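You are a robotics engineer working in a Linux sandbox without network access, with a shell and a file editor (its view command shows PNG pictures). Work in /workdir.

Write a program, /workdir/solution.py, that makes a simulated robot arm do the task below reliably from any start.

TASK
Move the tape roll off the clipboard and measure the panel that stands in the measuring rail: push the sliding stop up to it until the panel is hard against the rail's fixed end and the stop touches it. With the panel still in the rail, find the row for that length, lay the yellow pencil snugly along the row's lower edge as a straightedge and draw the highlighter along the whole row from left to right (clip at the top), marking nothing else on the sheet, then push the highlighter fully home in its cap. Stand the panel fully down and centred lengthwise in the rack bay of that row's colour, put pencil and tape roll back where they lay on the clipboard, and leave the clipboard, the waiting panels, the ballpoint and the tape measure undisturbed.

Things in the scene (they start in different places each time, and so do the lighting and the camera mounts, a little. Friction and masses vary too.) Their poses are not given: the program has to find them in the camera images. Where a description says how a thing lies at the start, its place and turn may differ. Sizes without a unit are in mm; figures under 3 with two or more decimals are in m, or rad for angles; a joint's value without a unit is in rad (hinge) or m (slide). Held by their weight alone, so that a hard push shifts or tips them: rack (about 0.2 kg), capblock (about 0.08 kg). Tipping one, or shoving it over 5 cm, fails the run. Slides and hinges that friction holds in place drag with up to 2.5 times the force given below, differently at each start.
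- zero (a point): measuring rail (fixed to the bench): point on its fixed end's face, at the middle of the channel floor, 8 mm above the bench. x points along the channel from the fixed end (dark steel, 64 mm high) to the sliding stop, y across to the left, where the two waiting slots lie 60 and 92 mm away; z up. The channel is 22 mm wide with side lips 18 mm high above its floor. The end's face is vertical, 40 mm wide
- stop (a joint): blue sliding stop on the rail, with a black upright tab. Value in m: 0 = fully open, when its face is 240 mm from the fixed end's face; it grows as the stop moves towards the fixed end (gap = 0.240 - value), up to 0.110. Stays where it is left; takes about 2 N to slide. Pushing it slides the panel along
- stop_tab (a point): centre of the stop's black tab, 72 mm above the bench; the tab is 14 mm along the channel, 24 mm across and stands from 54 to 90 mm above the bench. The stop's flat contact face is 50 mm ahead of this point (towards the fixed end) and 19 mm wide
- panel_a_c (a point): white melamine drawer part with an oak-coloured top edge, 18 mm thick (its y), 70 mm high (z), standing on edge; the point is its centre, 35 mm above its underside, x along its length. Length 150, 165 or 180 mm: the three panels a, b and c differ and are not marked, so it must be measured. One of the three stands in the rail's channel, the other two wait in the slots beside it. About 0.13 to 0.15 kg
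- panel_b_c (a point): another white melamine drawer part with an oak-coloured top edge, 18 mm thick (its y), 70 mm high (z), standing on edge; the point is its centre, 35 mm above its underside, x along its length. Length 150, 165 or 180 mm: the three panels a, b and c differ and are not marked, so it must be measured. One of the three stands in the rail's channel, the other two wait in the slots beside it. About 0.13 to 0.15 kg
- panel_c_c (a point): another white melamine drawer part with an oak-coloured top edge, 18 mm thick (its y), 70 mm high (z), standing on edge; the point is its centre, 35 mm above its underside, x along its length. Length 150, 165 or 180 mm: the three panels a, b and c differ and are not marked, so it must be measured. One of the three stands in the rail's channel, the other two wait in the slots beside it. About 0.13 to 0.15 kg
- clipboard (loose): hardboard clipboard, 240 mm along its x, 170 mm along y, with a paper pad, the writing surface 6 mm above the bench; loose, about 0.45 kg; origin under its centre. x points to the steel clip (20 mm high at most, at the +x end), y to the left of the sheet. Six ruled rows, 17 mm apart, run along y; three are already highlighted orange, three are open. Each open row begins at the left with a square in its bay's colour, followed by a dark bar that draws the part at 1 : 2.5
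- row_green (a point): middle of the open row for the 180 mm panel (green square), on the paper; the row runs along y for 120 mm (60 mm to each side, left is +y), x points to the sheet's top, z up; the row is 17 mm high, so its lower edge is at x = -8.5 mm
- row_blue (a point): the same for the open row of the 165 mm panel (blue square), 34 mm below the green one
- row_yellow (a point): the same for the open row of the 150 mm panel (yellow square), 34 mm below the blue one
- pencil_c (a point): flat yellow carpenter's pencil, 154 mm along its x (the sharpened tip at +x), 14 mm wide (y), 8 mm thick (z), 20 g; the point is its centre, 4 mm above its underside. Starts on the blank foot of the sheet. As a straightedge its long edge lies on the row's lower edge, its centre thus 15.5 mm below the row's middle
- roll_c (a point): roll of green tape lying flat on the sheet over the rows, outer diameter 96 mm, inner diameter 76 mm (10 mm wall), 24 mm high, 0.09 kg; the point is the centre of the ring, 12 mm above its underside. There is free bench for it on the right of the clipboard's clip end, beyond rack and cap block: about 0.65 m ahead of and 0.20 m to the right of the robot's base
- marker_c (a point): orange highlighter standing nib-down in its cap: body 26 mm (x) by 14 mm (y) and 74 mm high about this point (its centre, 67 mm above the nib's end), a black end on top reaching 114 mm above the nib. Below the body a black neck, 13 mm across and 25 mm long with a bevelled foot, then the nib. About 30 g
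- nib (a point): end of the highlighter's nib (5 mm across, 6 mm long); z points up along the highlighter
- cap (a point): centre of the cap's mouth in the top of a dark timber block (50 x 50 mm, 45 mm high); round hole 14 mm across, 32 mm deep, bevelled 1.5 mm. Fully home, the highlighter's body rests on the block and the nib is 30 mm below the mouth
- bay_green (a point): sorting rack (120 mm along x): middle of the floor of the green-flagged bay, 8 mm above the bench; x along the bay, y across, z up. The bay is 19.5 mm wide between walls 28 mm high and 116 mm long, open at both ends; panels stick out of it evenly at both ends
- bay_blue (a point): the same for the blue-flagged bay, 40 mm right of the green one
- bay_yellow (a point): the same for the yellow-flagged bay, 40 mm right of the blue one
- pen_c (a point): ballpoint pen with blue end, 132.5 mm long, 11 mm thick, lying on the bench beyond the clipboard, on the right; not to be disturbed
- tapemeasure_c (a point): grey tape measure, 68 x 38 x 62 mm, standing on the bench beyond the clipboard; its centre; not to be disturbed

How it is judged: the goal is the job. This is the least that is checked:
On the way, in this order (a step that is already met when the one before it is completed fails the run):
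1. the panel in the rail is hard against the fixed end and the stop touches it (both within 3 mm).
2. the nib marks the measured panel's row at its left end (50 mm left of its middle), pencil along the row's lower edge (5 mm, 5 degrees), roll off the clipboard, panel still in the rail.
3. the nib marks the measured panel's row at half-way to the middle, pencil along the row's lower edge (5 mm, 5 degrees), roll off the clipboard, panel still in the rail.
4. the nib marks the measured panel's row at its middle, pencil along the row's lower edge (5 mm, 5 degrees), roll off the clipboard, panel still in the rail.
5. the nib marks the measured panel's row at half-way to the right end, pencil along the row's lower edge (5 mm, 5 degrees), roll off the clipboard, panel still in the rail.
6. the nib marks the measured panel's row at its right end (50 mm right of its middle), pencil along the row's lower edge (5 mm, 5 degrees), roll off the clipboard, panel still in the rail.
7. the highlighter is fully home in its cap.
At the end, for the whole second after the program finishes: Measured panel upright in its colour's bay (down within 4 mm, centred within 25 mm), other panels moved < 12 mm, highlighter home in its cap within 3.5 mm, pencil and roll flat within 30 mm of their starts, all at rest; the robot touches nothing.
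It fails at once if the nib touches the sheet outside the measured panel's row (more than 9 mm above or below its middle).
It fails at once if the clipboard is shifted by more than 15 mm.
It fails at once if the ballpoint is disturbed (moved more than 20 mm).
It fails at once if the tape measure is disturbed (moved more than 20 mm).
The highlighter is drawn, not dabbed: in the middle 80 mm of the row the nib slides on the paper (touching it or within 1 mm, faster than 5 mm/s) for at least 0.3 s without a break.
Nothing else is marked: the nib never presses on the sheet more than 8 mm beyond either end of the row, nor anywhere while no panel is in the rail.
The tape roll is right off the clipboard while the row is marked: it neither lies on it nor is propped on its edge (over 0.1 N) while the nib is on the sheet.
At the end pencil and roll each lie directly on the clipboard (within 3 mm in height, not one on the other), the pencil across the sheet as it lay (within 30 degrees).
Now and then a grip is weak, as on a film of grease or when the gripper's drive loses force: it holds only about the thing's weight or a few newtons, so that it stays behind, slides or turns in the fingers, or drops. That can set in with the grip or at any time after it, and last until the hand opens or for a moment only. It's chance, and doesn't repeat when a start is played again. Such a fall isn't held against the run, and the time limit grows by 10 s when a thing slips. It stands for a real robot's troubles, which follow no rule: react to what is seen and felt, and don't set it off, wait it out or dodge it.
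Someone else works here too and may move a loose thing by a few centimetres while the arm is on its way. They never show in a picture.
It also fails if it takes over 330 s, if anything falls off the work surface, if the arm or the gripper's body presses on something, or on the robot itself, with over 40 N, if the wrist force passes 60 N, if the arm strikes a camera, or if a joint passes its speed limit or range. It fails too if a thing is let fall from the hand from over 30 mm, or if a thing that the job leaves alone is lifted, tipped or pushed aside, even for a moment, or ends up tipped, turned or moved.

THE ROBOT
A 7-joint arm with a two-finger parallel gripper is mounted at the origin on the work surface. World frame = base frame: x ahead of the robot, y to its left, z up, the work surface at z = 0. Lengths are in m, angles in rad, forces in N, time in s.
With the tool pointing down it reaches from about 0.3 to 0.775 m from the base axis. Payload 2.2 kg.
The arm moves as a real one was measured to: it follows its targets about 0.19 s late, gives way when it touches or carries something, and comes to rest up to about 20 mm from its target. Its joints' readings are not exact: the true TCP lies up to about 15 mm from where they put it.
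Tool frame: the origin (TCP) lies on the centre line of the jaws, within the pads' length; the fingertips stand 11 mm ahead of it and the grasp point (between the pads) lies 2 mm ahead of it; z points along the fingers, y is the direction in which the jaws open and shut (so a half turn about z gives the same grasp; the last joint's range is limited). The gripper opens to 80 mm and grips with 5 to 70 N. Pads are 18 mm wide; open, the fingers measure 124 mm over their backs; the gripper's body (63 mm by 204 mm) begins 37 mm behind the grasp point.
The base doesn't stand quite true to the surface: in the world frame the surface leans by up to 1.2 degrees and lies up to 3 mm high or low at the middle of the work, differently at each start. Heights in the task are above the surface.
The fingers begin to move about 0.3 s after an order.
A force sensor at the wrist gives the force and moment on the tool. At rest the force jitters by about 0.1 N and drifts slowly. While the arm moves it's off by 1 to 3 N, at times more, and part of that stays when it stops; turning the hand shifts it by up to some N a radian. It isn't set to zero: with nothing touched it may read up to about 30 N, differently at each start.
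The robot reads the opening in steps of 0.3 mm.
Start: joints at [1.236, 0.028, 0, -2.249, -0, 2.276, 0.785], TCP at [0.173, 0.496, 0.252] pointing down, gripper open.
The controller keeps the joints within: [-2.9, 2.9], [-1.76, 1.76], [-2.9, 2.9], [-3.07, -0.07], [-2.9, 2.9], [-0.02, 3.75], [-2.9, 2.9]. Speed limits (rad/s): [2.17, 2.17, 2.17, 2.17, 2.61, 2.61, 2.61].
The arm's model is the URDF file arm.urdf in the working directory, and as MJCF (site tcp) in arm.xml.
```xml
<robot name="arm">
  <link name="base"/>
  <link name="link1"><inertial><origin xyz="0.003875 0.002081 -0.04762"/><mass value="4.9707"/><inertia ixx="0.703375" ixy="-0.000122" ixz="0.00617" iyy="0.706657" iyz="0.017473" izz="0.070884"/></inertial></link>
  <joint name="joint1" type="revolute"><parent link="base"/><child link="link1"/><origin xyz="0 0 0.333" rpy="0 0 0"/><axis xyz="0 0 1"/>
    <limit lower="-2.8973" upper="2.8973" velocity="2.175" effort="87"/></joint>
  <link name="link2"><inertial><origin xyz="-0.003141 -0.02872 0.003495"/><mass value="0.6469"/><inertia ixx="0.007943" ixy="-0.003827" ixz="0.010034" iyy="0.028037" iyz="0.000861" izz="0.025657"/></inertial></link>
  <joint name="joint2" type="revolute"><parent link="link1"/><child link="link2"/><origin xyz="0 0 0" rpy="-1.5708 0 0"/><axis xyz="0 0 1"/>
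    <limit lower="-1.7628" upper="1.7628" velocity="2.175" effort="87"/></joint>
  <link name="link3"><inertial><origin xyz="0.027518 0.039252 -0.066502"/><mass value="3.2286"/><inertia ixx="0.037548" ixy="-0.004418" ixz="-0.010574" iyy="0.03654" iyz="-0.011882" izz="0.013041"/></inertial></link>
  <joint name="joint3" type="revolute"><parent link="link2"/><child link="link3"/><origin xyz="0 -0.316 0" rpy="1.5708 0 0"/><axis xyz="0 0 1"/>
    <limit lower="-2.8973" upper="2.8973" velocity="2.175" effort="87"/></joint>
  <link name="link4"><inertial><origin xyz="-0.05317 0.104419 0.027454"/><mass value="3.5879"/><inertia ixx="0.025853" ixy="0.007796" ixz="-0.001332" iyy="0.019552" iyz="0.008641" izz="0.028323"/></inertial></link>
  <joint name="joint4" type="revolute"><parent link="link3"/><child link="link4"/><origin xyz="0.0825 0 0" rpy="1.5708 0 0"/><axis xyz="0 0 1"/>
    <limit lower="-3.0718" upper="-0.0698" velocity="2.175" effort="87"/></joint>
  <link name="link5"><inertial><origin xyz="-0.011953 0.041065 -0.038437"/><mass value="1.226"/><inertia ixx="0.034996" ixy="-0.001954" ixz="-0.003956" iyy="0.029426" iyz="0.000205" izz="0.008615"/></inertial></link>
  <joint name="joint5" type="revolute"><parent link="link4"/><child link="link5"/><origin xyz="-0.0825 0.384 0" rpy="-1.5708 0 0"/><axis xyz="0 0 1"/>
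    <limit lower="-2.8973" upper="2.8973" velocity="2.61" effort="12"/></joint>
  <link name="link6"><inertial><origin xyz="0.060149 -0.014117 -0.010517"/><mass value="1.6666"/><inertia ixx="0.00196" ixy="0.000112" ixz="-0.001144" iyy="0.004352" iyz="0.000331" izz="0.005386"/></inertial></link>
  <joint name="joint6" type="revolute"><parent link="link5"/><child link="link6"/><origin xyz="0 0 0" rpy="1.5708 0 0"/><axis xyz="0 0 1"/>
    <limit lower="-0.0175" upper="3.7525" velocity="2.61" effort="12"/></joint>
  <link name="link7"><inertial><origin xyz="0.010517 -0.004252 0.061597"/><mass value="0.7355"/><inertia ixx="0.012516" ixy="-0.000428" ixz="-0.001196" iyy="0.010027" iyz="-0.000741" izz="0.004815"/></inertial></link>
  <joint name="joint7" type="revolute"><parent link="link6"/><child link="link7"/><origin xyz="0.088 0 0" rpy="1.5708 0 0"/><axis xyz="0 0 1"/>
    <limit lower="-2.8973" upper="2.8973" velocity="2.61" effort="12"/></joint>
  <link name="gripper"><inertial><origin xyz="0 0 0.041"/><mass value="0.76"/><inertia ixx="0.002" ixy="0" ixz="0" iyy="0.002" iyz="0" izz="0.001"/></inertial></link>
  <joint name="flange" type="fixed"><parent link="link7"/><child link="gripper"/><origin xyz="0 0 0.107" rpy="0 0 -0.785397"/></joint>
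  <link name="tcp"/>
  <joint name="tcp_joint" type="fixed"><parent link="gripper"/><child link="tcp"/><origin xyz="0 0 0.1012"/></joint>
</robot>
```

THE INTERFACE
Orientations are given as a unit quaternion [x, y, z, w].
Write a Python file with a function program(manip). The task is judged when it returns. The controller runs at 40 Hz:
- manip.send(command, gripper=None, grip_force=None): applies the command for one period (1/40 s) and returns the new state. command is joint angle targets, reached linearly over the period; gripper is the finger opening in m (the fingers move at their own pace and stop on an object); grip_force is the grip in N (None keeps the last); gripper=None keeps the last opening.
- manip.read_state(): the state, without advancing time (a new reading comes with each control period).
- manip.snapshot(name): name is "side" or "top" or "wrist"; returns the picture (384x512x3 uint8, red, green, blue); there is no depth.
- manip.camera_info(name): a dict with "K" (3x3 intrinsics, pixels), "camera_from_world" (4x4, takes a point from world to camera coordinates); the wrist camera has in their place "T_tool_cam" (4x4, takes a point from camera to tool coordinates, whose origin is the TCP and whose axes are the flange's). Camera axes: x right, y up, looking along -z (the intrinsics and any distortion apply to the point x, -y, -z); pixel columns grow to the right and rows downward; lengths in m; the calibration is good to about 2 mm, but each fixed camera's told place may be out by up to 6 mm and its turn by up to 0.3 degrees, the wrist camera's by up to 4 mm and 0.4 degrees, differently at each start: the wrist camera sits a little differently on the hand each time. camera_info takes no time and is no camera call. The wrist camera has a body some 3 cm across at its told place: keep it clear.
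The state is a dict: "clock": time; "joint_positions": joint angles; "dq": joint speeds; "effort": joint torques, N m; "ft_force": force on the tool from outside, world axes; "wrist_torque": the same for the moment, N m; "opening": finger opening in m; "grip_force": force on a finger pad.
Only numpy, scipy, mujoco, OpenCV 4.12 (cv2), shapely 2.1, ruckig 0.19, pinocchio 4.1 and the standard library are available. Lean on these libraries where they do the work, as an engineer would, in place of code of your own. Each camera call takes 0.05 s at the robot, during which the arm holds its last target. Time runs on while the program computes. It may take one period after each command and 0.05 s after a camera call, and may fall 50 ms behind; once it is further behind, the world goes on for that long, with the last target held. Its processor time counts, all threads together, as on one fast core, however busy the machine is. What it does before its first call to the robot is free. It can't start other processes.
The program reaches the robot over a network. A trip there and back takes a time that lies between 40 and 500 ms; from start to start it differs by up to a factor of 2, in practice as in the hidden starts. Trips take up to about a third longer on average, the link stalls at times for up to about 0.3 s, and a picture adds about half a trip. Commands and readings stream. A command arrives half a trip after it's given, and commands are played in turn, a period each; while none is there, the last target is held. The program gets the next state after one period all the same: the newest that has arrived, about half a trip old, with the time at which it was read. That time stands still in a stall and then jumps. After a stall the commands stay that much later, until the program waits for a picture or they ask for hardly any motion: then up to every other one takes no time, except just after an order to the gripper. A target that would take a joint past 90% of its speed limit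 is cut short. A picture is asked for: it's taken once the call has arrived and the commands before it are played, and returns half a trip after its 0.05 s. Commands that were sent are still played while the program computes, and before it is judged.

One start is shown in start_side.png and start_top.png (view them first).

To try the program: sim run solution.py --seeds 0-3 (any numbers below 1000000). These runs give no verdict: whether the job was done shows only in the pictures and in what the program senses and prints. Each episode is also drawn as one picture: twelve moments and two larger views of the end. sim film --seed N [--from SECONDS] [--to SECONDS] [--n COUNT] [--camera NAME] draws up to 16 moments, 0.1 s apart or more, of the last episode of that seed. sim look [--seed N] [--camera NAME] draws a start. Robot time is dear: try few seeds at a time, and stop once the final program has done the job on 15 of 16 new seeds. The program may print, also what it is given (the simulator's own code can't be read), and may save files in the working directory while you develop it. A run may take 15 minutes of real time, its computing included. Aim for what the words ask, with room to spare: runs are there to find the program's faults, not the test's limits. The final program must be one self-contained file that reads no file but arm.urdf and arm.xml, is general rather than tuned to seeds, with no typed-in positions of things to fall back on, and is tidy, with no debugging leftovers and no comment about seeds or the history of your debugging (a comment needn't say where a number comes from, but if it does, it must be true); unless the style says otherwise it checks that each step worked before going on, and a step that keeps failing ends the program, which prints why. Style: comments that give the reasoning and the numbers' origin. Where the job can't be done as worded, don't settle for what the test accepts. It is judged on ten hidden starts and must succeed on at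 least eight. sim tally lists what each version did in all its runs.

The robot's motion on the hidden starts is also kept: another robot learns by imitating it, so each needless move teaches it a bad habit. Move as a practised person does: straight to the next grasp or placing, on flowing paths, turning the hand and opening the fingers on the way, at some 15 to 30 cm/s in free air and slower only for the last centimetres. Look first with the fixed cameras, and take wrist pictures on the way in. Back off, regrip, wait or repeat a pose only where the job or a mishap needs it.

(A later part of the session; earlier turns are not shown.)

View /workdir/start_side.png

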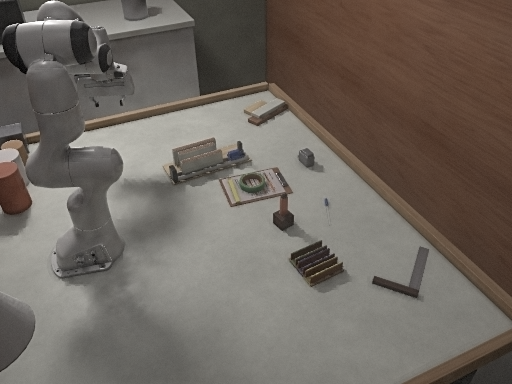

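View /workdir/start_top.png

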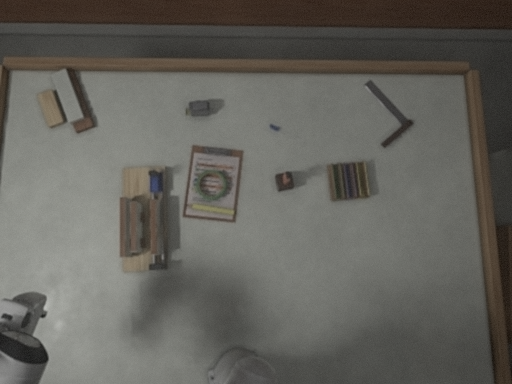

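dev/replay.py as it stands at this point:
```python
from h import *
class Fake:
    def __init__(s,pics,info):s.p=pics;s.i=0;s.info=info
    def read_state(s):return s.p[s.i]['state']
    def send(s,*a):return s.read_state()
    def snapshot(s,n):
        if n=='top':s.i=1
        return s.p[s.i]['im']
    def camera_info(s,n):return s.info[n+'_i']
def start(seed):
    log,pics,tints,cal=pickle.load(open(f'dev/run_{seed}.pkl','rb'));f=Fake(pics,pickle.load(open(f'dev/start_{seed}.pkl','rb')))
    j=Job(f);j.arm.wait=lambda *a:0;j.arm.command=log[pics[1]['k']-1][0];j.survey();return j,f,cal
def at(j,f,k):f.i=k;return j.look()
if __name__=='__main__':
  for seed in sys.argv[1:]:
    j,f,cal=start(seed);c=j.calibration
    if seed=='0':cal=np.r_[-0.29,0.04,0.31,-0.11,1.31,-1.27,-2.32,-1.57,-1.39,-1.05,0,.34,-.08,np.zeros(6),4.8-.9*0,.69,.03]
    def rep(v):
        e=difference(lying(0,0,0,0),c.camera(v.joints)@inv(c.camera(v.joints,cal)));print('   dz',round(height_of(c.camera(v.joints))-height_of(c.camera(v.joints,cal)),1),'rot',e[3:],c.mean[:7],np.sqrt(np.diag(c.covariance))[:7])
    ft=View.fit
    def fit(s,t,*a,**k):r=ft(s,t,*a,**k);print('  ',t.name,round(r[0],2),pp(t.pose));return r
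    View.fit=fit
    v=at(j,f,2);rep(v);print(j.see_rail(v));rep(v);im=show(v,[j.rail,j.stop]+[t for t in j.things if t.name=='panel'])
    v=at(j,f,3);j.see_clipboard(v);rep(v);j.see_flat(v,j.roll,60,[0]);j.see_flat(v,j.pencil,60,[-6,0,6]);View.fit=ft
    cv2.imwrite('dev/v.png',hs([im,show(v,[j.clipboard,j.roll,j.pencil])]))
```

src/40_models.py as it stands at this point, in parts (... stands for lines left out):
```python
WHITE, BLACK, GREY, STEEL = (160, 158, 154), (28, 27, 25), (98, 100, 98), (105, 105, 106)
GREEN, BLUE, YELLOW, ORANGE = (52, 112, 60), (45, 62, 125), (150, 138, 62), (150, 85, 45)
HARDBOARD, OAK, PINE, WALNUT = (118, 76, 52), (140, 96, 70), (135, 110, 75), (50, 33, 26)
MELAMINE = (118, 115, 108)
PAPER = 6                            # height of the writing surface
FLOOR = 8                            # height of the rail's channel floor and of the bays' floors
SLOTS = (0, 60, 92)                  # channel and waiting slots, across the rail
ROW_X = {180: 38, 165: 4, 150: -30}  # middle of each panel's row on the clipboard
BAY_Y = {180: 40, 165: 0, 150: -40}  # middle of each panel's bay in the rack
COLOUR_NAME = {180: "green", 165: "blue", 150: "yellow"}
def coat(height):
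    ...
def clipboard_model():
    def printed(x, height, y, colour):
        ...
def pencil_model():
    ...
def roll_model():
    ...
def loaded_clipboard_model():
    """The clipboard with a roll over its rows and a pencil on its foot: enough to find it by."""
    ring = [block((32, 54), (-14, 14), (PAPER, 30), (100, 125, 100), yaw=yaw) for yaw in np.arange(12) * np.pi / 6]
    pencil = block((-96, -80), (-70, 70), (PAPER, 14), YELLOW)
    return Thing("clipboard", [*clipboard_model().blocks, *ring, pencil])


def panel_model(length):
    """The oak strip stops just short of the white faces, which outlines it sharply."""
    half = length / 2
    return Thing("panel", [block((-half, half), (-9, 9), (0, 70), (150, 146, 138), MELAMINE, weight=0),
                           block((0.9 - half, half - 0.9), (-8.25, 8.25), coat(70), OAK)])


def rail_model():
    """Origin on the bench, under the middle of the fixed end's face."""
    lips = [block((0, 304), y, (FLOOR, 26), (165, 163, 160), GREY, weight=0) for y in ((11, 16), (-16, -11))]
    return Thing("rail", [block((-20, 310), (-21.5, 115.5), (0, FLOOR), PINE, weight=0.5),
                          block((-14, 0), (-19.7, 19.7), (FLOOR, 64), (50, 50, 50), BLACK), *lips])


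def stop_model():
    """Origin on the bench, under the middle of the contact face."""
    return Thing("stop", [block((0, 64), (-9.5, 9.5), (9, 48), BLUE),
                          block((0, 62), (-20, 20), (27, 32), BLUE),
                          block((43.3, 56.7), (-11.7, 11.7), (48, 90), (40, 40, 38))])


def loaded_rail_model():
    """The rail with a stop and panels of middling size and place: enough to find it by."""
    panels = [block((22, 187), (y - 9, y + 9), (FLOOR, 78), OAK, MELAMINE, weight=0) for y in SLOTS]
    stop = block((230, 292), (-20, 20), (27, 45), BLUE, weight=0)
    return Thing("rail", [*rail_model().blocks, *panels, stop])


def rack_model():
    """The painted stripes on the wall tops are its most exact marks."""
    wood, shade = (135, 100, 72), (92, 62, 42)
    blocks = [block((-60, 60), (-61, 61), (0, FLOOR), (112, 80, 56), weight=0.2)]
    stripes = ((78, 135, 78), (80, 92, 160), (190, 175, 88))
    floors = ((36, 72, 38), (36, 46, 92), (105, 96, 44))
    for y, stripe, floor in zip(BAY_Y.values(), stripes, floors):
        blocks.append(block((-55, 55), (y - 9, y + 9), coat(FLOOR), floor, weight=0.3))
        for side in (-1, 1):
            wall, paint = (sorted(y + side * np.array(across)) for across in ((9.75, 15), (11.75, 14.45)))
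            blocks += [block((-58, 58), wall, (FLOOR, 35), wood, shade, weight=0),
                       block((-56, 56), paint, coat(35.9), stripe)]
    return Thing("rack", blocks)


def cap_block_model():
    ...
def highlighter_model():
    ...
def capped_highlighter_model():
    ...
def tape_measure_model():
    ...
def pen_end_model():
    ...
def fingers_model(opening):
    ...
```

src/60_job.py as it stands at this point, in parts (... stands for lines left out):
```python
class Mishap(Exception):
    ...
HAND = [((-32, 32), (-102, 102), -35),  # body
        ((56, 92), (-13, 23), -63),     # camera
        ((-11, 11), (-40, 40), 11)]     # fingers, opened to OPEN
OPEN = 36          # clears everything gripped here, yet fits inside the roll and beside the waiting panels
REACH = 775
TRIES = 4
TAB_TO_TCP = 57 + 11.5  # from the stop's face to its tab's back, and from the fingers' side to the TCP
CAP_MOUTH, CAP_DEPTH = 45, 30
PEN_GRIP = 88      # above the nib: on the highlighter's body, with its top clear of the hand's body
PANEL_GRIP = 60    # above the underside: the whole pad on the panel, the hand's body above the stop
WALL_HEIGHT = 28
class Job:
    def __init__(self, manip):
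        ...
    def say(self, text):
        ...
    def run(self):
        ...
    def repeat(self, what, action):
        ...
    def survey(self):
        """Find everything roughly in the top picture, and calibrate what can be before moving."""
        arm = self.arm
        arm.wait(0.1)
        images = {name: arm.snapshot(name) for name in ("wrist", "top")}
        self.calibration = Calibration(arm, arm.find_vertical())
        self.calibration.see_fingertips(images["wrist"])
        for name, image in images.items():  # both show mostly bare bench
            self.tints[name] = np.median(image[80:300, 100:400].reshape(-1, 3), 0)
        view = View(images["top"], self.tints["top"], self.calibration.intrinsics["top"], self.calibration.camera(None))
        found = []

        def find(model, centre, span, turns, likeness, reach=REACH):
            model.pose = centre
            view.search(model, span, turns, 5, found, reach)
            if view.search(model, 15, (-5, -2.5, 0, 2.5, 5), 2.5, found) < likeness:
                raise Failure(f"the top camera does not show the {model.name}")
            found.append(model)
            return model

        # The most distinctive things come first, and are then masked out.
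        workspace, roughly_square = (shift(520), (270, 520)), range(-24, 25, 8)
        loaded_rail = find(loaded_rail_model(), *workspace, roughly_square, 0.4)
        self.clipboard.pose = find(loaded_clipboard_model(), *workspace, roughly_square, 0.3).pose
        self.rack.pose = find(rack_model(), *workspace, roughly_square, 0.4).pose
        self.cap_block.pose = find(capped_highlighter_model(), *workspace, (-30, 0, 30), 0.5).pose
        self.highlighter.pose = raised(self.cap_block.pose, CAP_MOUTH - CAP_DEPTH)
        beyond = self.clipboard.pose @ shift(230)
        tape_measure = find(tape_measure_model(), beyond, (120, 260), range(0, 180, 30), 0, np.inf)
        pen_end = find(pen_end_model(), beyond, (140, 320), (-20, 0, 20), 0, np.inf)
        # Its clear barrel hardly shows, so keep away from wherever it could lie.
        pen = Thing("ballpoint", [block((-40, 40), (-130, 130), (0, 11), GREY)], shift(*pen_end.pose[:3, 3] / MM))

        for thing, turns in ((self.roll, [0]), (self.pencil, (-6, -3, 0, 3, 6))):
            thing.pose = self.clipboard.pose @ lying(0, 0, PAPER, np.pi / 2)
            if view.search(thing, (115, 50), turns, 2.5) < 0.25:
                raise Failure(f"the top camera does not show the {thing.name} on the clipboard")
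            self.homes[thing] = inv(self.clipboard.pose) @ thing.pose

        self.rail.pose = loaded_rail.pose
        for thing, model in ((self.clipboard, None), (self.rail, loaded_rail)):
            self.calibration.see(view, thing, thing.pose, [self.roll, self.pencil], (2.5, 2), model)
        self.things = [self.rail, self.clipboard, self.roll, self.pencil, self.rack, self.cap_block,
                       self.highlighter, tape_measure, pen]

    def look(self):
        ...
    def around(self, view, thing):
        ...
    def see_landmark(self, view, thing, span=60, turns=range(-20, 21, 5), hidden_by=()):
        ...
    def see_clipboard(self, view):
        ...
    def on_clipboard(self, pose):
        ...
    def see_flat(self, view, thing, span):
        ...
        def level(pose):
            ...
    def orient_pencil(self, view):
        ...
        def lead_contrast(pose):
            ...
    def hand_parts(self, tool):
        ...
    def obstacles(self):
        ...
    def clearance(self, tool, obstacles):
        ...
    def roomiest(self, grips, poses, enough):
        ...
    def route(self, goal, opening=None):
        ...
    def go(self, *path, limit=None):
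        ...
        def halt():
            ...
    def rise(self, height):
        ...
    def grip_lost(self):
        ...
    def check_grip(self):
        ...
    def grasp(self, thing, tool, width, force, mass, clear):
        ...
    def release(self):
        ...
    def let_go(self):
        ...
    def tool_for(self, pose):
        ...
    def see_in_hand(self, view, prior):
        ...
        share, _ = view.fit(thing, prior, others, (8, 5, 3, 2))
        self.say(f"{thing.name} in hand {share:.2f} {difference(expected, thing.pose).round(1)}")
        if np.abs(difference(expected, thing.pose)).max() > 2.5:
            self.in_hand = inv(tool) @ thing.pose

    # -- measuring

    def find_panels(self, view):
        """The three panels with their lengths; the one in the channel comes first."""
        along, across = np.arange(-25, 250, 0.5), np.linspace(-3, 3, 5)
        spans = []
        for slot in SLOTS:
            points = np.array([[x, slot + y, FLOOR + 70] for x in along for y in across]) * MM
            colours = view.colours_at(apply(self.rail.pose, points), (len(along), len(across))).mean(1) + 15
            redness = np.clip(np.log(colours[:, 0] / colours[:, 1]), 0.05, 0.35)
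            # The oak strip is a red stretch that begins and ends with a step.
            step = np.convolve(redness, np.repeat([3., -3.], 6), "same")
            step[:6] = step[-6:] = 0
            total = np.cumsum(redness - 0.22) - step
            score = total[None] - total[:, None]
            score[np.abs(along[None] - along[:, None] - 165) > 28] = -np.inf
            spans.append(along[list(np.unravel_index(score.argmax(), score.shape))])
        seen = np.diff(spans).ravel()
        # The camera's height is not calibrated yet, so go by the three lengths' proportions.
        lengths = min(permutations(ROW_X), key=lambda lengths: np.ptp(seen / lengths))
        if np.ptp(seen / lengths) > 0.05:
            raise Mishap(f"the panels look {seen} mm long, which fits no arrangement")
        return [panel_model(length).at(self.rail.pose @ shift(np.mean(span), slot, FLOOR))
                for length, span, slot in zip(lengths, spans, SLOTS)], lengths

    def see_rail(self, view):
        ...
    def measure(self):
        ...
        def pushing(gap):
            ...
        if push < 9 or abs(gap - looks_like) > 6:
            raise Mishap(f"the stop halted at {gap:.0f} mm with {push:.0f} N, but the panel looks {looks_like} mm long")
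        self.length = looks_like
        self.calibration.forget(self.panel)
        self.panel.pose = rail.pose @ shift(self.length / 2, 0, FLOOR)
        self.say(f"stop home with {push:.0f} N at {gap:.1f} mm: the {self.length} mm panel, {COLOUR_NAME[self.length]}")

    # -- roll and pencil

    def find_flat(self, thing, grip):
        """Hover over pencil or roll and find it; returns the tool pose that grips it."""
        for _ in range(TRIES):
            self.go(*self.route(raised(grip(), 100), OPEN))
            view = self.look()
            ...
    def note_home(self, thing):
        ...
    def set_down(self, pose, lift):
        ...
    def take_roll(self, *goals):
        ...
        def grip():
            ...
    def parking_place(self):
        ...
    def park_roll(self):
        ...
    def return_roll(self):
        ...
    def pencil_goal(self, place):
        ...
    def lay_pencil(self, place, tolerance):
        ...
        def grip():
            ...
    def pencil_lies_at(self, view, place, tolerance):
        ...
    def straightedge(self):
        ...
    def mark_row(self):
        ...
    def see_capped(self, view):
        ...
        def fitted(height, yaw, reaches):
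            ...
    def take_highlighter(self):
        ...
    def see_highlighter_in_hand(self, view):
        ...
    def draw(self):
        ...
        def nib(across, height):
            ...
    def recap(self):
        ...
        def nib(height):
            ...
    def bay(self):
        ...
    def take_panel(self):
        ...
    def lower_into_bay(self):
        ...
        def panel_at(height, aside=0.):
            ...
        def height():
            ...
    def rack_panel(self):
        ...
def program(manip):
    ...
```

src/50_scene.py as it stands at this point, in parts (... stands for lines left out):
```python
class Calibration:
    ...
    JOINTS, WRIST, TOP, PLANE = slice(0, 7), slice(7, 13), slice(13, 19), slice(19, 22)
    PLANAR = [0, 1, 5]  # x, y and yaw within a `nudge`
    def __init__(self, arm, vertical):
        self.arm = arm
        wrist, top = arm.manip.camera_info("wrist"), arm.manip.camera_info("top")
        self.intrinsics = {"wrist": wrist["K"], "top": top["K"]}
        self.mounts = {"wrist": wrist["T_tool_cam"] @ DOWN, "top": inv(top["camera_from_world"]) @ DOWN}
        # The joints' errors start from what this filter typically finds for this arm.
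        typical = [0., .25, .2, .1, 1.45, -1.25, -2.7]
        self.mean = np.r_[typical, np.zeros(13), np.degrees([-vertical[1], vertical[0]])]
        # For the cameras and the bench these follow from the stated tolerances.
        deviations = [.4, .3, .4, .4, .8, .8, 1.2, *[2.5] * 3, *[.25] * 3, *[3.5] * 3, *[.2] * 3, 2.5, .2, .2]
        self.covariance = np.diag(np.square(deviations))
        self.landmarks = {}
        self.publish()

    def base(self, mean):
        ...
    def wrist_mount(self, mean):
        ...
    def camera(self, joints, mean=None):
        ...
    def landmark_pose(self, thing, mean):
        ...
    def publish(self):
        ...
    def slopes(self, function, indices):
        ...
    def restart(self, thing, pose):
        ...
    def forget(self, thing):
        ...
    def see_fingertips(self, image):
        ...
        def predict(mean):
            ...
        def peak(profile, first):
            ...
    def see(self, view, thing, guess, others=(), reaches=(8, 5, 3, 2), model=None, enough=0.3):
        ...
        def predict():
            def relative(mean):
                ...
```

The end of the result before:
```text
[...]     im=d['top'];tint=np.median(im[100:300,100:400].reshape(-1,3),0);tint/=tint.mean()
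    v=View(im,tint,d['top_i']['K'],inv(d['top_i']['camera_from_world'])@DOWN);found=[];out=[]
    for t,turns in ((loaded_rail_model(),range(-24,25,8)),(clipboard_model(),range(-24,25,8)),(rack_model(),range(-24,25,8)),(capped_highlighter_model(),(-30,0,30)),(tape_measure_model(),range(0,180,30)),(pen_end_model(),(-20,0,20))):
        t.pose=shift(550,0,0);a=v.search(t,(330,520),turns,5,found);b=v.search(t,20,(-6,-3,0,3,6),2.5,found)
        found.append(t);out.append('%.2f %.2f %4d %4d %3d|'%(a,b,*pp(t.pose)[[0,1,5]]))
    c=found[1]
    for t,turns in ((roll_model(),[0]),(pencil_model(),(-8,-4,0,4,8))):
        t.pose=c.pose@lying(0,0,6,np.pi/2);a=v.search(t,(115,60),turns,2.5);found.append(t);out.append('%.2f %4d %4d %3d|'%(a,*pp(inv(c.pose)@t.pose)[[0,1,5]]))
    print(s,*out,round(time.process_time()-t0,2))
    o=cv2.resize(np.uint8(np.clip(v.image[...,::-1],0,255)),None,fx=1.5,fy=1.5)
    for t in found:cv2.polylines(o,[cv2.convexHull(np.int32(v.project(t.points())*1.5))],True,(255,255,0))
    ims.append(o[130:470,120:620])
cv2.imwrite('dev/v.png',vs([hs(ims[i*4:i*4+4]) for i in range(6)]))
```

```bash
cd /workdir && cat dev/f.py; cat > dev/f.py <<'E'
from replay import *
ims=[]
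for seed in range(5):
    log,pics,tints,cal=pickle.load(open(f'dev/run_{seed}.pkl','rb'))
    print(seed,len(pics),cal[:22].round(2))
    ims.append(cv2.resize(pics[2]['im'][...,::-1],None,fx=1.3,fy=1.3,interpolation=cv2.INTER_CUBIC))
cv2.imwrite('dev/v.png',vs([hs(ims[:3]),hs(ims[3:])]))
E
python3 dev/f.py
```

View /workdir/dev/v.png

```text
from replay import *
from scipy.optimize import least_squares
data=[]
for seed,L in ((0,165),(2,180),(3,180)):
    j,f,cal=start(seed);c=j.calibration;c.mean[:22]=cal[:22];c.publish()
    v=at(j,f,2);fit=[x for x in f.p[2]['fits'] if x[0]=='rail'][0];mv=v.pose@inv(fit[2]);lv=lambda T,z:lying(*T[:2,3]/MM,z,yaw_of(T))
    ps=[Thing('',b,lv(mv@p,8)) for b,p in fit[7]]
    for p in ps:v.fit(p,spread(8,8,0,0,0,2),[],(10,6,3,2))
    r=rail_model().at(lv(mv@fit[5],0));v.fit(r,spread(5,5,0,0,0,2),ps);st=stop_model().at(r.pose@shift(222));v.search(st,20,[0],2);v.fit(st,spread(5,5,0,0,0,0),[r])
    k=[i for i,p in enumerate(f.p) if p['searches'] and p['searches'][0][0]=='panel'][0];v2=at(j,f,k);ft=f.p[k]['fits'][0];pp2=panel_model(L).at(lv(v2.pose@inv(ft[2])@ft[5],8));v2.fit(pp2,spread(5,5,0,0,0,2))
    print([difference(r.pose,p.pose)[[0,1,5]] for p in ps],'stop',offset(r.pose,st.pose),'pushed',difference(r.pose,pp2.pose)[[0,1,5]]-[L/2,0,0])
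    for vv,o in ((v,ps+[st]),(v2,[pp2,*ps[1:]])):
        pt,n,ch,w=vv.visible_edges(r,o);px=vv.project(apply(r.pose,pt));d,s=vv.find_edges(px,n,ch,6);P=pt*1e3;out=[]
        for nm,m,ax in (('x0',(np.abs(P[:,0]+20)<.01),0),('x1',np.abs(P[:,0]-310)<.01,0),('y0',np.abs(P[:,1]+21.5)<.01,1),('y1',np.abs(P[:,1]-115.5)<.01,1),('e-14',np.abs(P[:,0]+14)<.01,0),('eL',np.abs(P[:,1]-19.7)<.01,1),('eR',np.abs(P[:,1]+19.7)<.01,1)):
            g=((vv.project(apply(r.pose,pt+np.eye(3)[ax]*MM))-px)*n).sum(1);m=m&(s>.25)&(np.abs(g)>.3)
            if m.sum():out.append(f'{nm} {np.median((d/g)[m]):+.1f}({m.sum()})')
        print('   ',*out)
0 16 [-0.14  0.36  0.31  0.05  1.21 -1.1  -2.43 -1.73 -1.42 -1.16 -0.    0.38  0.05  1.09  1.69  0.36 -0.12  0.08 -0.05  3.54  0.37 -0.08]
1 6 [-0.03  0.19  0.22  0.16  2.12 -0.82 -2.74  3.2  -0.6  -1.28  0.01  0.03  0.11 -0.61 -0.34  0.55  0.02 -0.03  0.02  0.42 -0.06  0.97]
2 36 [ 0.09  0.45  0.02  0.3   1.39 -1.12 -2.88  0.03 -1.83 -3.1  -0.02 -0.04 -0.24  0.95  1.41  0.52 -0.1   0.08 -0.02  1.57  0.56 -0.49]
3 17 [-0.02  0.32  0.2   0.12  1.46 -1.06 -2.81 -0.12  0.91 -0.01  0.03  0.24 -0.11 -0.99 -0.53  0.36  0.03 -0.07  0.02 -0.49  0.12 -1.4 ]
4 6 [-0.44 -0.   -0.04  0.41  2.2  -1.12 -2.69  0.53  2.37 -4.19 -0.17 -0.06  0.02 -2.11  1.99 -0.05 -0.14 -0.16 -0.05 -1.45 -0.27  0.58]
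```

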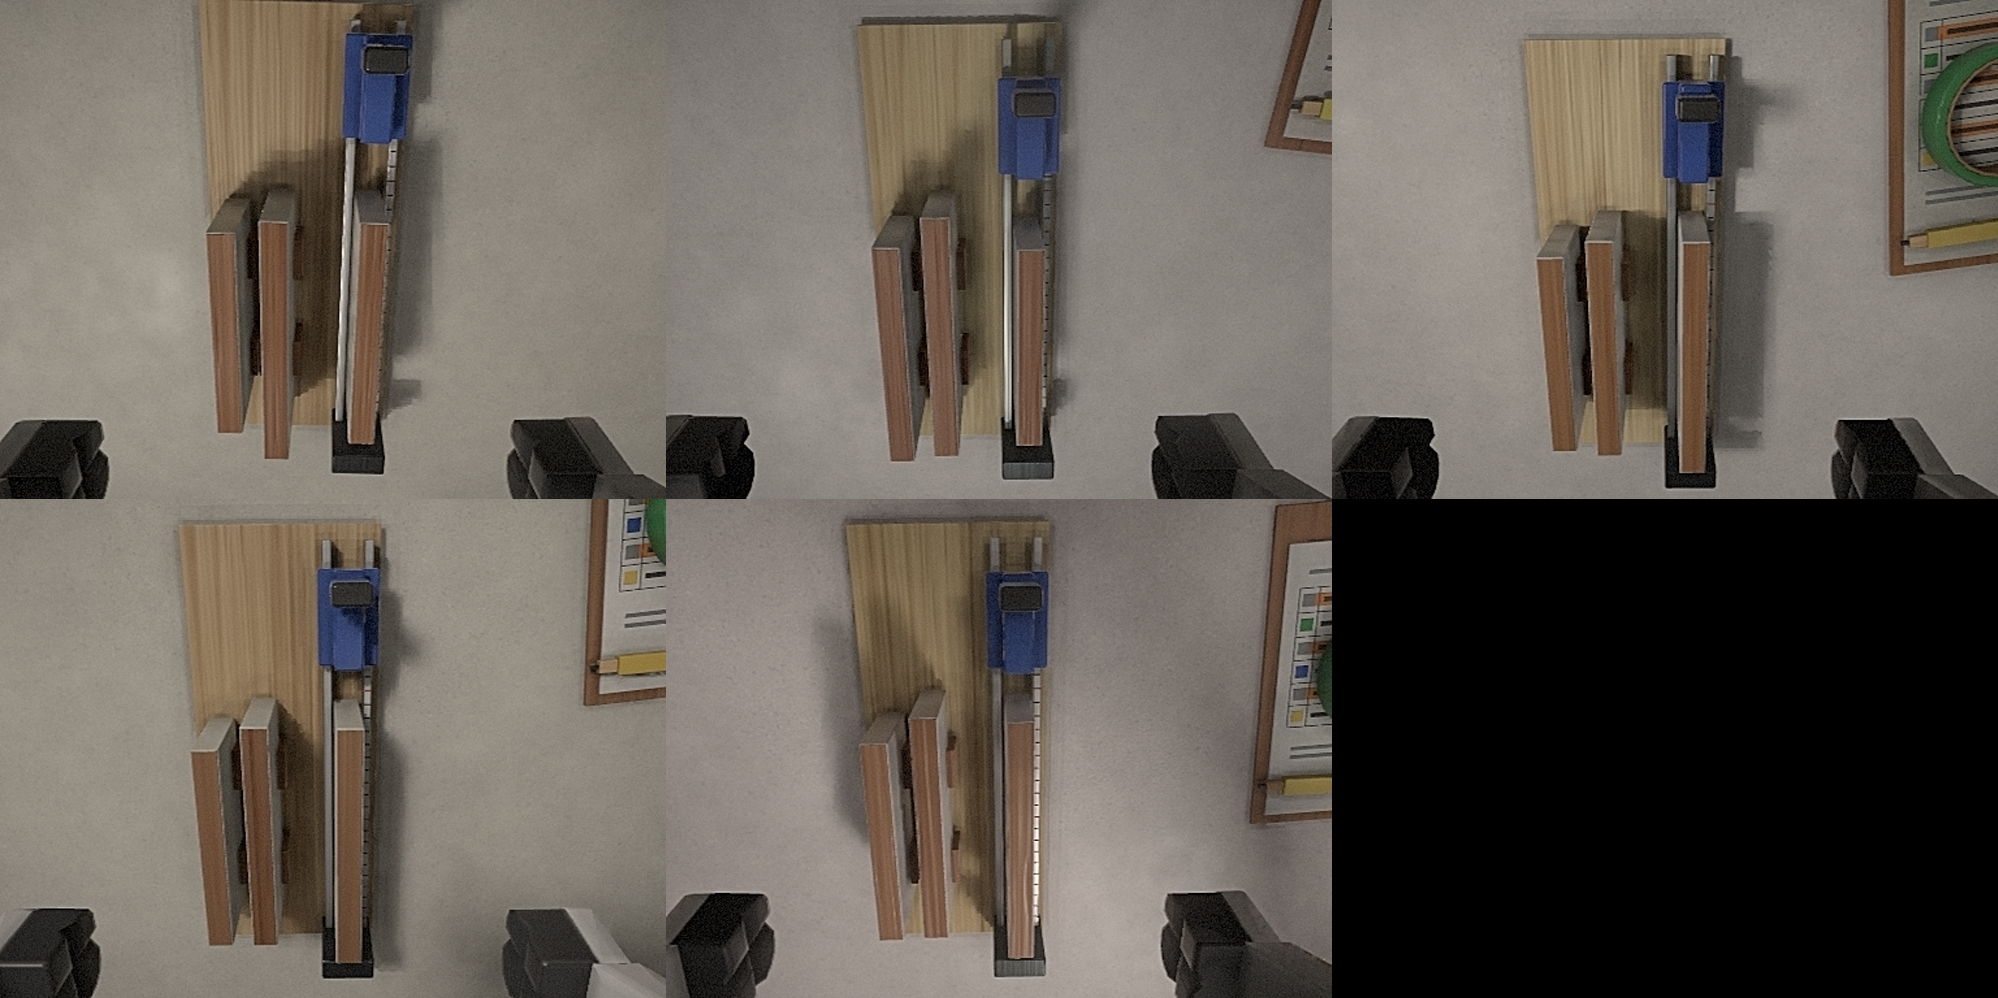

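```bash
cd /workdir && cat > dev/f.py <<'E'
from replay import *
rows=[]
for seed,L in ((0,165),(2,180),(3,180)):
    j,f,cal=start(seed);c=j.calibration;c.mean[:22]=cal[:22];c.publish()
    v=at(j,f,2);fit=[x for x in f.p[2]['fits'] if x[0]=='rail'][0];mv=v.pose@inv(fit[2]);lv=lambda T,z:lying(*T[:2,3]/MM,z,yaw_of(T))
    ps=[Thing('',b,lv(mv@p,8)) for b,p in fit[7]]
    for p in ps:v.fit(p,spread(8,8,0,0,0,2),[],(10,6,3,2))
    r=rail_model().at(lv(mv@fit[5],0));v.fit(r,spread(5,5,0,0,0,2),ps)
    R=r.pose@lying(0,.5,0,np.radians(.45))
    print([difference(R,p.pose)[[0,1,5]] for p in ps])
    rows.append(vs([hs([rect(v,R,(285,320),(-30,125),8),rect(v,R,(280,315),(-30,30),26)]),hs([rect(v,R,(-30,10),(-30,125),8),rect(v,R,(-30,10),(-30,30),64)])]))
cv2.imwrite('dev/v.png',cv2.resize(vs(rows),None,fx=1.3,fy=1.3))
E
python3 dev/f.py
```

View /workdir/dev/v.png

```text
[array([107.68,  -0.55,   0.01]), array([99.16, 59.61, -0.  ]), array([106.3 ,  92.03,  -0.05])]
[array([99.85, -0.92,  0.16]), array([107.78,  59.49,   0.07]), array([104.39,  91.99,   0.1 ])]
[array([99.99, -0.54, -0.03]), array([108.35,  59.52,  -0.09]), array([100.86,  92.05,  -0.1 ])]
```

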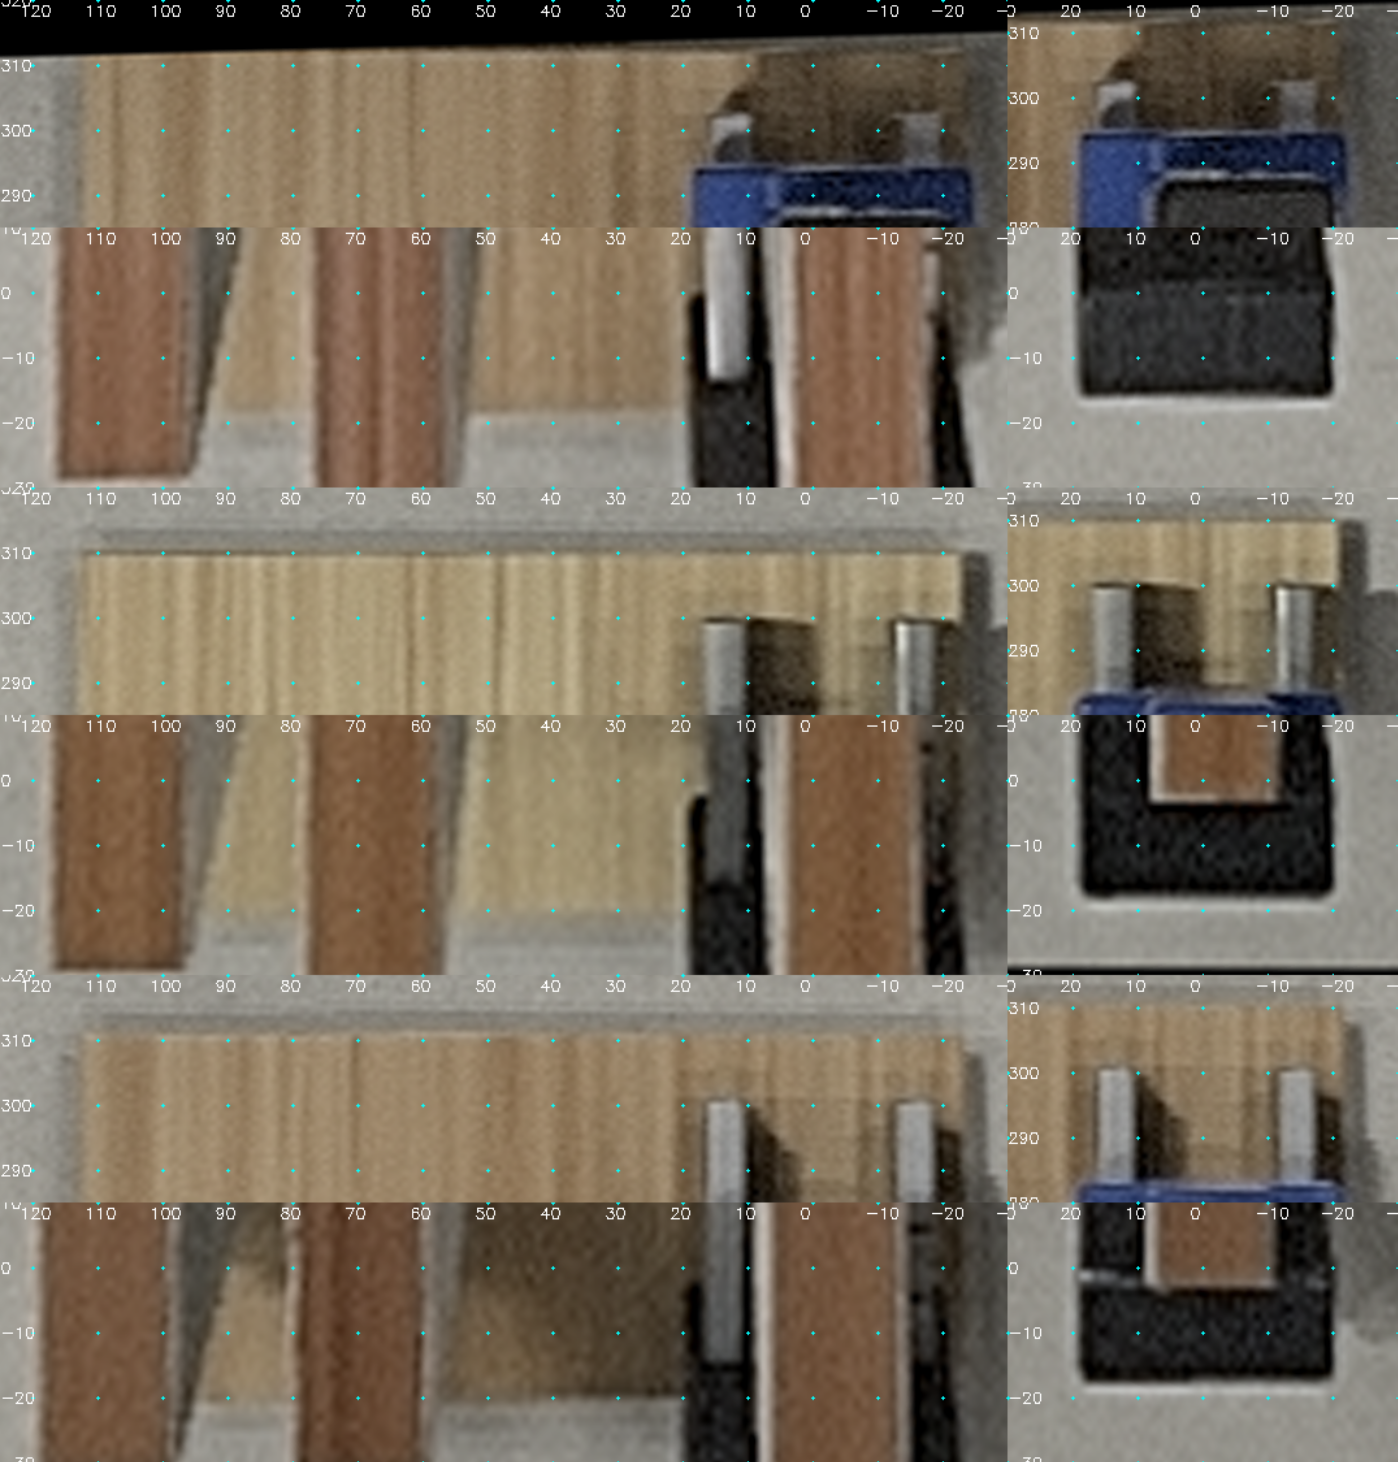

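```bash
cd /workdir && python3 - <<'E'
import re
def sub(path,a,b):
    s=open(path).read();assert s.count(a)==1,(path,a,s.count(a));open(path,'w').write(s.replace(a,b))
def between(path,a,b,new):
    s=open(path).read();i=s.index(a);k=s.index(b,i);open(path,'w').write(s[:i]+new+s[k:])
open('dev/ed.py','w').write('''def sub(path,a,b):
    path={'b':'src/10_base.py','a':'src/20_arm.py','v':'src/30_vision.py','m':'src/40_models.py','s':'src/50_scene.py','j':'src/60_job.py'}[path]
    s=open(path).read();assert s.count(a)==1,(path,a,s.count(a));open(path,'w').write(s.replace(a,b))
def between(path,a,b,new):
    path={'b':'src/10_base.py','a':'src/20_arm.py','v':'src/30_vision.py','m':'src/40_models.py','s':'src/50_scene.py','j':'src/60_job.py'}[path]
    s=open(path).read();i=s.index(a);k=s.index(b,i);open(path,'w').write(s[:i]+new+s[k:])
''')
M='src/40_models.py';J='src/60_job.py'
between(M,'def panel_model','def stop_model','''def panel_blocks(length, x=0., y=0., z=0.):
    """The oak strip stops just short of the white faces, which outlines it sharply."""
    along, across = x + np.array([-1, 1]) * length / 2, y + np.array([-9, 9])
    return [block(along, across, (z, z + 70), (150, 146, 138), MELAMINE, weight=0),
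            block(along + [0.9, -0.9], across + [0.75, -0.75], coat(z + 70), OAK)]


def panel_model(length):
    return Thing("panel", panel_blocks(length))


def rail_model(panels=()):
    """Origin on the bench, under the middle of the fixed end's face. `panels`: length and x for each slot."""
    blocks = [block((-18.3, 312.3), (-22.5, 113.5), (0, FLOOR), PINE, weight=0.5),
              block((-15.8, 0), (-19.5, 19.5), (FLOOR, 64), (50, 50, 50), BLACK)]
    blocks += [block((0, 302), y, (FLOOR, 26), (165, 163, 160), GREY, weight=0) for y in ((11, 16), (-16, -11))]
    for (length, x), y in zip(panels, SLOTS):
        blocks += panel_blocks(length, x, y, FLOOR)
    return Thing("rail", blocks)


''')
between(M,'def loaded_rail_model','def rack_model','''def loaded_rail_model(with_stop):
    """The rail with panels of middling size and place: enough to find it by."""
    panels = [block((22, 187), (y - 9, y + 9), (FLOOR, 78), OAK, MELAMINE, weight=0) for y in SLOTS]
    stop = block((230, 292), (-20, 20), (27, 45), BLUE, weight=0)
    return Thing("rail", [*rail_model().blocks, *panels, *[stop] * with_stop])


''')
sub(J,'find(loaded_rail_model(),','find(loaded_rail_model(with_stop=True),')
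between(J,'    def find_panels','    # -- roll and pencil','''    def find_panels(self, view, rail_pose):
        """Length and middle of the panel in each slot; the one in the channel comes first."""
        along, across = np.arange(-25, 250, 0.5), np.linspace(-3, 3, 5)
        fits = []
        for slot in SLOTS:
            points = np.array([[x, slot + y, FLOOR + 70] for x in along for y in across]) * MM
            colours = view.colours_at(apply(rail_pose, points), (len(along), len(across))).mean(1)
            steps = correlate1d(contrast_to_bench(colours), np.repeat([-1, 1], 5) / 5, axis=0)
            steps = np.minimum(np.linalg.norm(steps, axis=1), 0.5)
            # The grain runs lengthwise, so the oak strip is a calm stretch between two steps.
            # Its ends get 3 mm of slack, as the camera's height is not yet known well.
            fits.append({length: max((steps[first] + steps[last] - steps[first + 12:last - 12].max(),
                                      (along[first] + along[last]) / 2)
                                     for first in range(30, 170) for last in first + 2 * length + np.arange(-9, 4, 3))
                         for length in ROW_X})
        lengths = max(permutations(ROW_X), key=lambda lengths: sum(fit[n][0] for fit, n in zip(fits, lengths)))
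        return [(length, fit[length][1]) for fit, length in zip(fits, lengths)]

    def see_rail(self, view):
        """Find rail, panels and stop; returns the length the panel in the channel seems to have."""
        rail, stop = self.rail, self.stop
        guess = loaded_rail_model(with_stop=False).at(rail.pose)
        view.search(guess, 25, (-3, -1.5, 0, 1.5, 3), 2.5)
        view.fit(guess, spread(4, 4, 0, 0, 0, 1, pivot=(150, 45, 0)), reaches=(5, 3))
        panels = self.find_panels(view, guess.pose)
        if not self.calibration.see(view, rail, guess.pose, reaches=(5, 3, 2), model=rail_model(panels)):
            raise Mishap("the wrist camera does not show the rail")
        stop.pose = rail.pose @ shift(195)
        if view.search(stop, (65, 20), [0], 2) < 0.4:
            raise Mishap("the wrist camera does not show the stop")
        view.fit(stop, spread(4, 2, 0, 0, 0, 0), [rail], (4, 2))
        waiting = [panel_model(length).at(rail.pose @ shift(x, y, FLOOR)) for (length, x), y in zip(panels, SLOTS)][1:]
        self.things = [thing for thing in self.things if thing.name not in ("panel", "stop")] + [*waiting, stop]
        return panels[0][0]

    def measure(self):
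        """Push the stop up to the panel, and read the length from where it comes to a halt."""
        arm, rail = self.arm, self.rail

        def pushing(gap):
            """The closed fingers on the back of the tab."""
            return rail.pose @ shift(gap + TAB_TO_TCP, 0, 72) @ DOWN

        def push():
            return arm.force() @ rail.pose[:3, 0]

        self.go(*self.route(rail.pose @ shift(228, 30, 325) @ DOWN))  # the whole rail is in view from here
        looks_like = self.see_rail(self.look())
        behind = pushing(offset(rail.pose, self.stop.pose)[0] + 12)
        arm.fingers(0, 40)
        self.go(Via(raised(behind, 60), blend=45), Via(behind, speed=150))
        arm.tare()
        # The arm is soft: aiming 20 mm through the end pushes with some 13 N. That is well above
        # the drag of stop and panel (6 N at most), so a halt can only be the fixed end.
        for through in (20, 30, 40, 50):
            arm.move(Via(pushing(looks_like - through), speed=100), until=lambda: push() > 16)
            arm.rest()
            if push() > 9:
                break
        force, gap = push(), offset(rail.pose, arm.pose)[0] - TAB_TO_TCP
        self.go(Via(pushing(gap + 5), speed=120))
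        self.stop.pose = rail.pose @ shift(gap)
        self.length = min(ROW_X, key=lambda length: abs(length - gap))
        if force <= 9 or abs(gap - self.length) > (6 if self.length == looks_like else 3.5):
            raise Mishap(f"the stop halted at {gap:.0f} mm with {force:.0f} N; the panel looks {looks_like} mm long")
        self.panel = panel_model(self.length).at(rail.pose @ shift(self.length / 2, 0, FLOOR))
        self.things.append(self.panel)
        self.say(f"stop home with {force:.0f} N at {gap:.1f} mm: the {self.length} mm panel, {COLOUR_NAME[self.length]}")

''')
sub('src/50_scene.py','deviations = [.4, .3, .4, .4, .8, .8, 1.2,','deviations = [.3, .25, .3, .3, .5, .5, .8,')
sub('src/50_scene.py','typical = [0., .25, .2, .1, 1.45, -1.25, -2.7]','typical = [0., .3, .2, .15, 1.4, -1.15, -2.7]')
E
cat > dev/f.py <<'E'
from replay import *
ims=[]
for seed in range(5):
    j,f,cal=start(seed);c=j.calibration
    v=at(j,f,2);t0=time.process_time();fp=j.find_panels
    def g(*a):r=fp(*a);print(r);g.r=r;return r
    j.find_panels=g
    L=j.see_rail(v);print(seed,L,time.process_time()-t0,offset(j.rail.pose,j.stop.pose),c.mean[np.r_[:13,19:22]])
    e=c.camera(v.joints)@inv(c.camera(v.joints,cal));print('  dz',height_of(c.camera(v.joints))-height_of(c.camera(v.joints,cal)),pp(e)[3:])
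    log=pickle.load(open(f'dev/run_{seed}.pkl','rb'))[0]
    k=f.p[2]['k'];F=[(l[1]['ft_force']-l[4])@j.rail.pose[:3,0] for l in log[k:k+260]];i=k+np.argmax(F)
    print('  felt',max(F),offset(j.rail.pose,j.arm.tool_pose(log[i][1]['joint_positions']))-[TAB_TO_TCP,0,72])
    ims.append(show(v,[rail_model(g.r).at(j.rail.pose),j.stop])[:,250:700])
cv2.imwrite('dev/v.png',hs(ims))
E
python3 dev/f.py
```

View /workdir/dev/v.png

```text
[(165, np.float64(107.0)), (180, np.float64(99.0)), (150, np.float64(106.5))]
0 165 0.2070980899999999 [230.86  -1.17  -0.  ] [-0.04  0.42  0.16  0.07  1.39 -1.03 -2.63 -0.94 -1.16 -0.8   0.04 -0.02  0.07  1.71  0.77 -0.01]
  dz -0.3935740465763047 [ 0.07 -0.13 -0.07]
  felt 19.209228259423647 [164.53   3.63  -2.15]
[(150, np.float64(101.75)), (180, np.float64(108.25)), (165, np.float64(96.75))]
1 150 0.2326817189999999 [215.15  -0.2    0.  ] [ 0.09  0.33  0.3   0.11  1.67 -1.05 -2.63  3.15 -0.61 -1.27  0.01  0.05  0.12  0.98  0.01  0.99]
  dz -3.4130755780704476 [-0.66  0.07  0.27]
  felt 18.811996962467646 [150.58   1.59  -2.37]
[(180, np.float64(101.25)), (165, np.float64(110.0)), (150, np.float64(106.25))]
2 180 0.2325012390000003 [221.87   0.08   0.  ] [-0.04  0.33  0.17  0.15  1.46 -1.08 -2.62  0.09 -1.58 -2.67  0.01 -0.1  -0.24  0.83  0.82 -0.3 ]
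  dz -0.20926254596741956 [-0.09 -0.18 -0.29]
  felt 19.898372500030735 [179.65   4.1   -1.41]
[(180, np.float64(102.25)), (165, np.float64(111.5)), (150, np.float64(104.0))]
3 180 0.21560613300000053 [221.94   0.2   -0.  ] [-0.09  0.27  0.12  0.14  1.46 -1.39 -2.78  0.35  0.87  0.46 -0.09 -0.03 -0.12 -0.55  0.41 -1.28]
  dz -1.8386134637439682 [-0.18  0.21 -0.25]
  felt 16.764708934436523 [183.3    5.09   0.09]
[(180, np.float64(102.0)), (165, np.float64(114.0)), (150, np.float64(105.5))]
4 180 0.22388079599999955 [216.18   0.23  -0.  ] [ 0.    0.48  0.2  -0.03  1.38 -1.03 -2.72  0.47  2.68 -4.22 -0.01 -0.03  0.02  2.25 -0.06  0.72]
  dz -14.223941398118711 [-1.27  0.07  0.93]
  felt 42.61390951857324 [181.2    5.4  -12.24]
```

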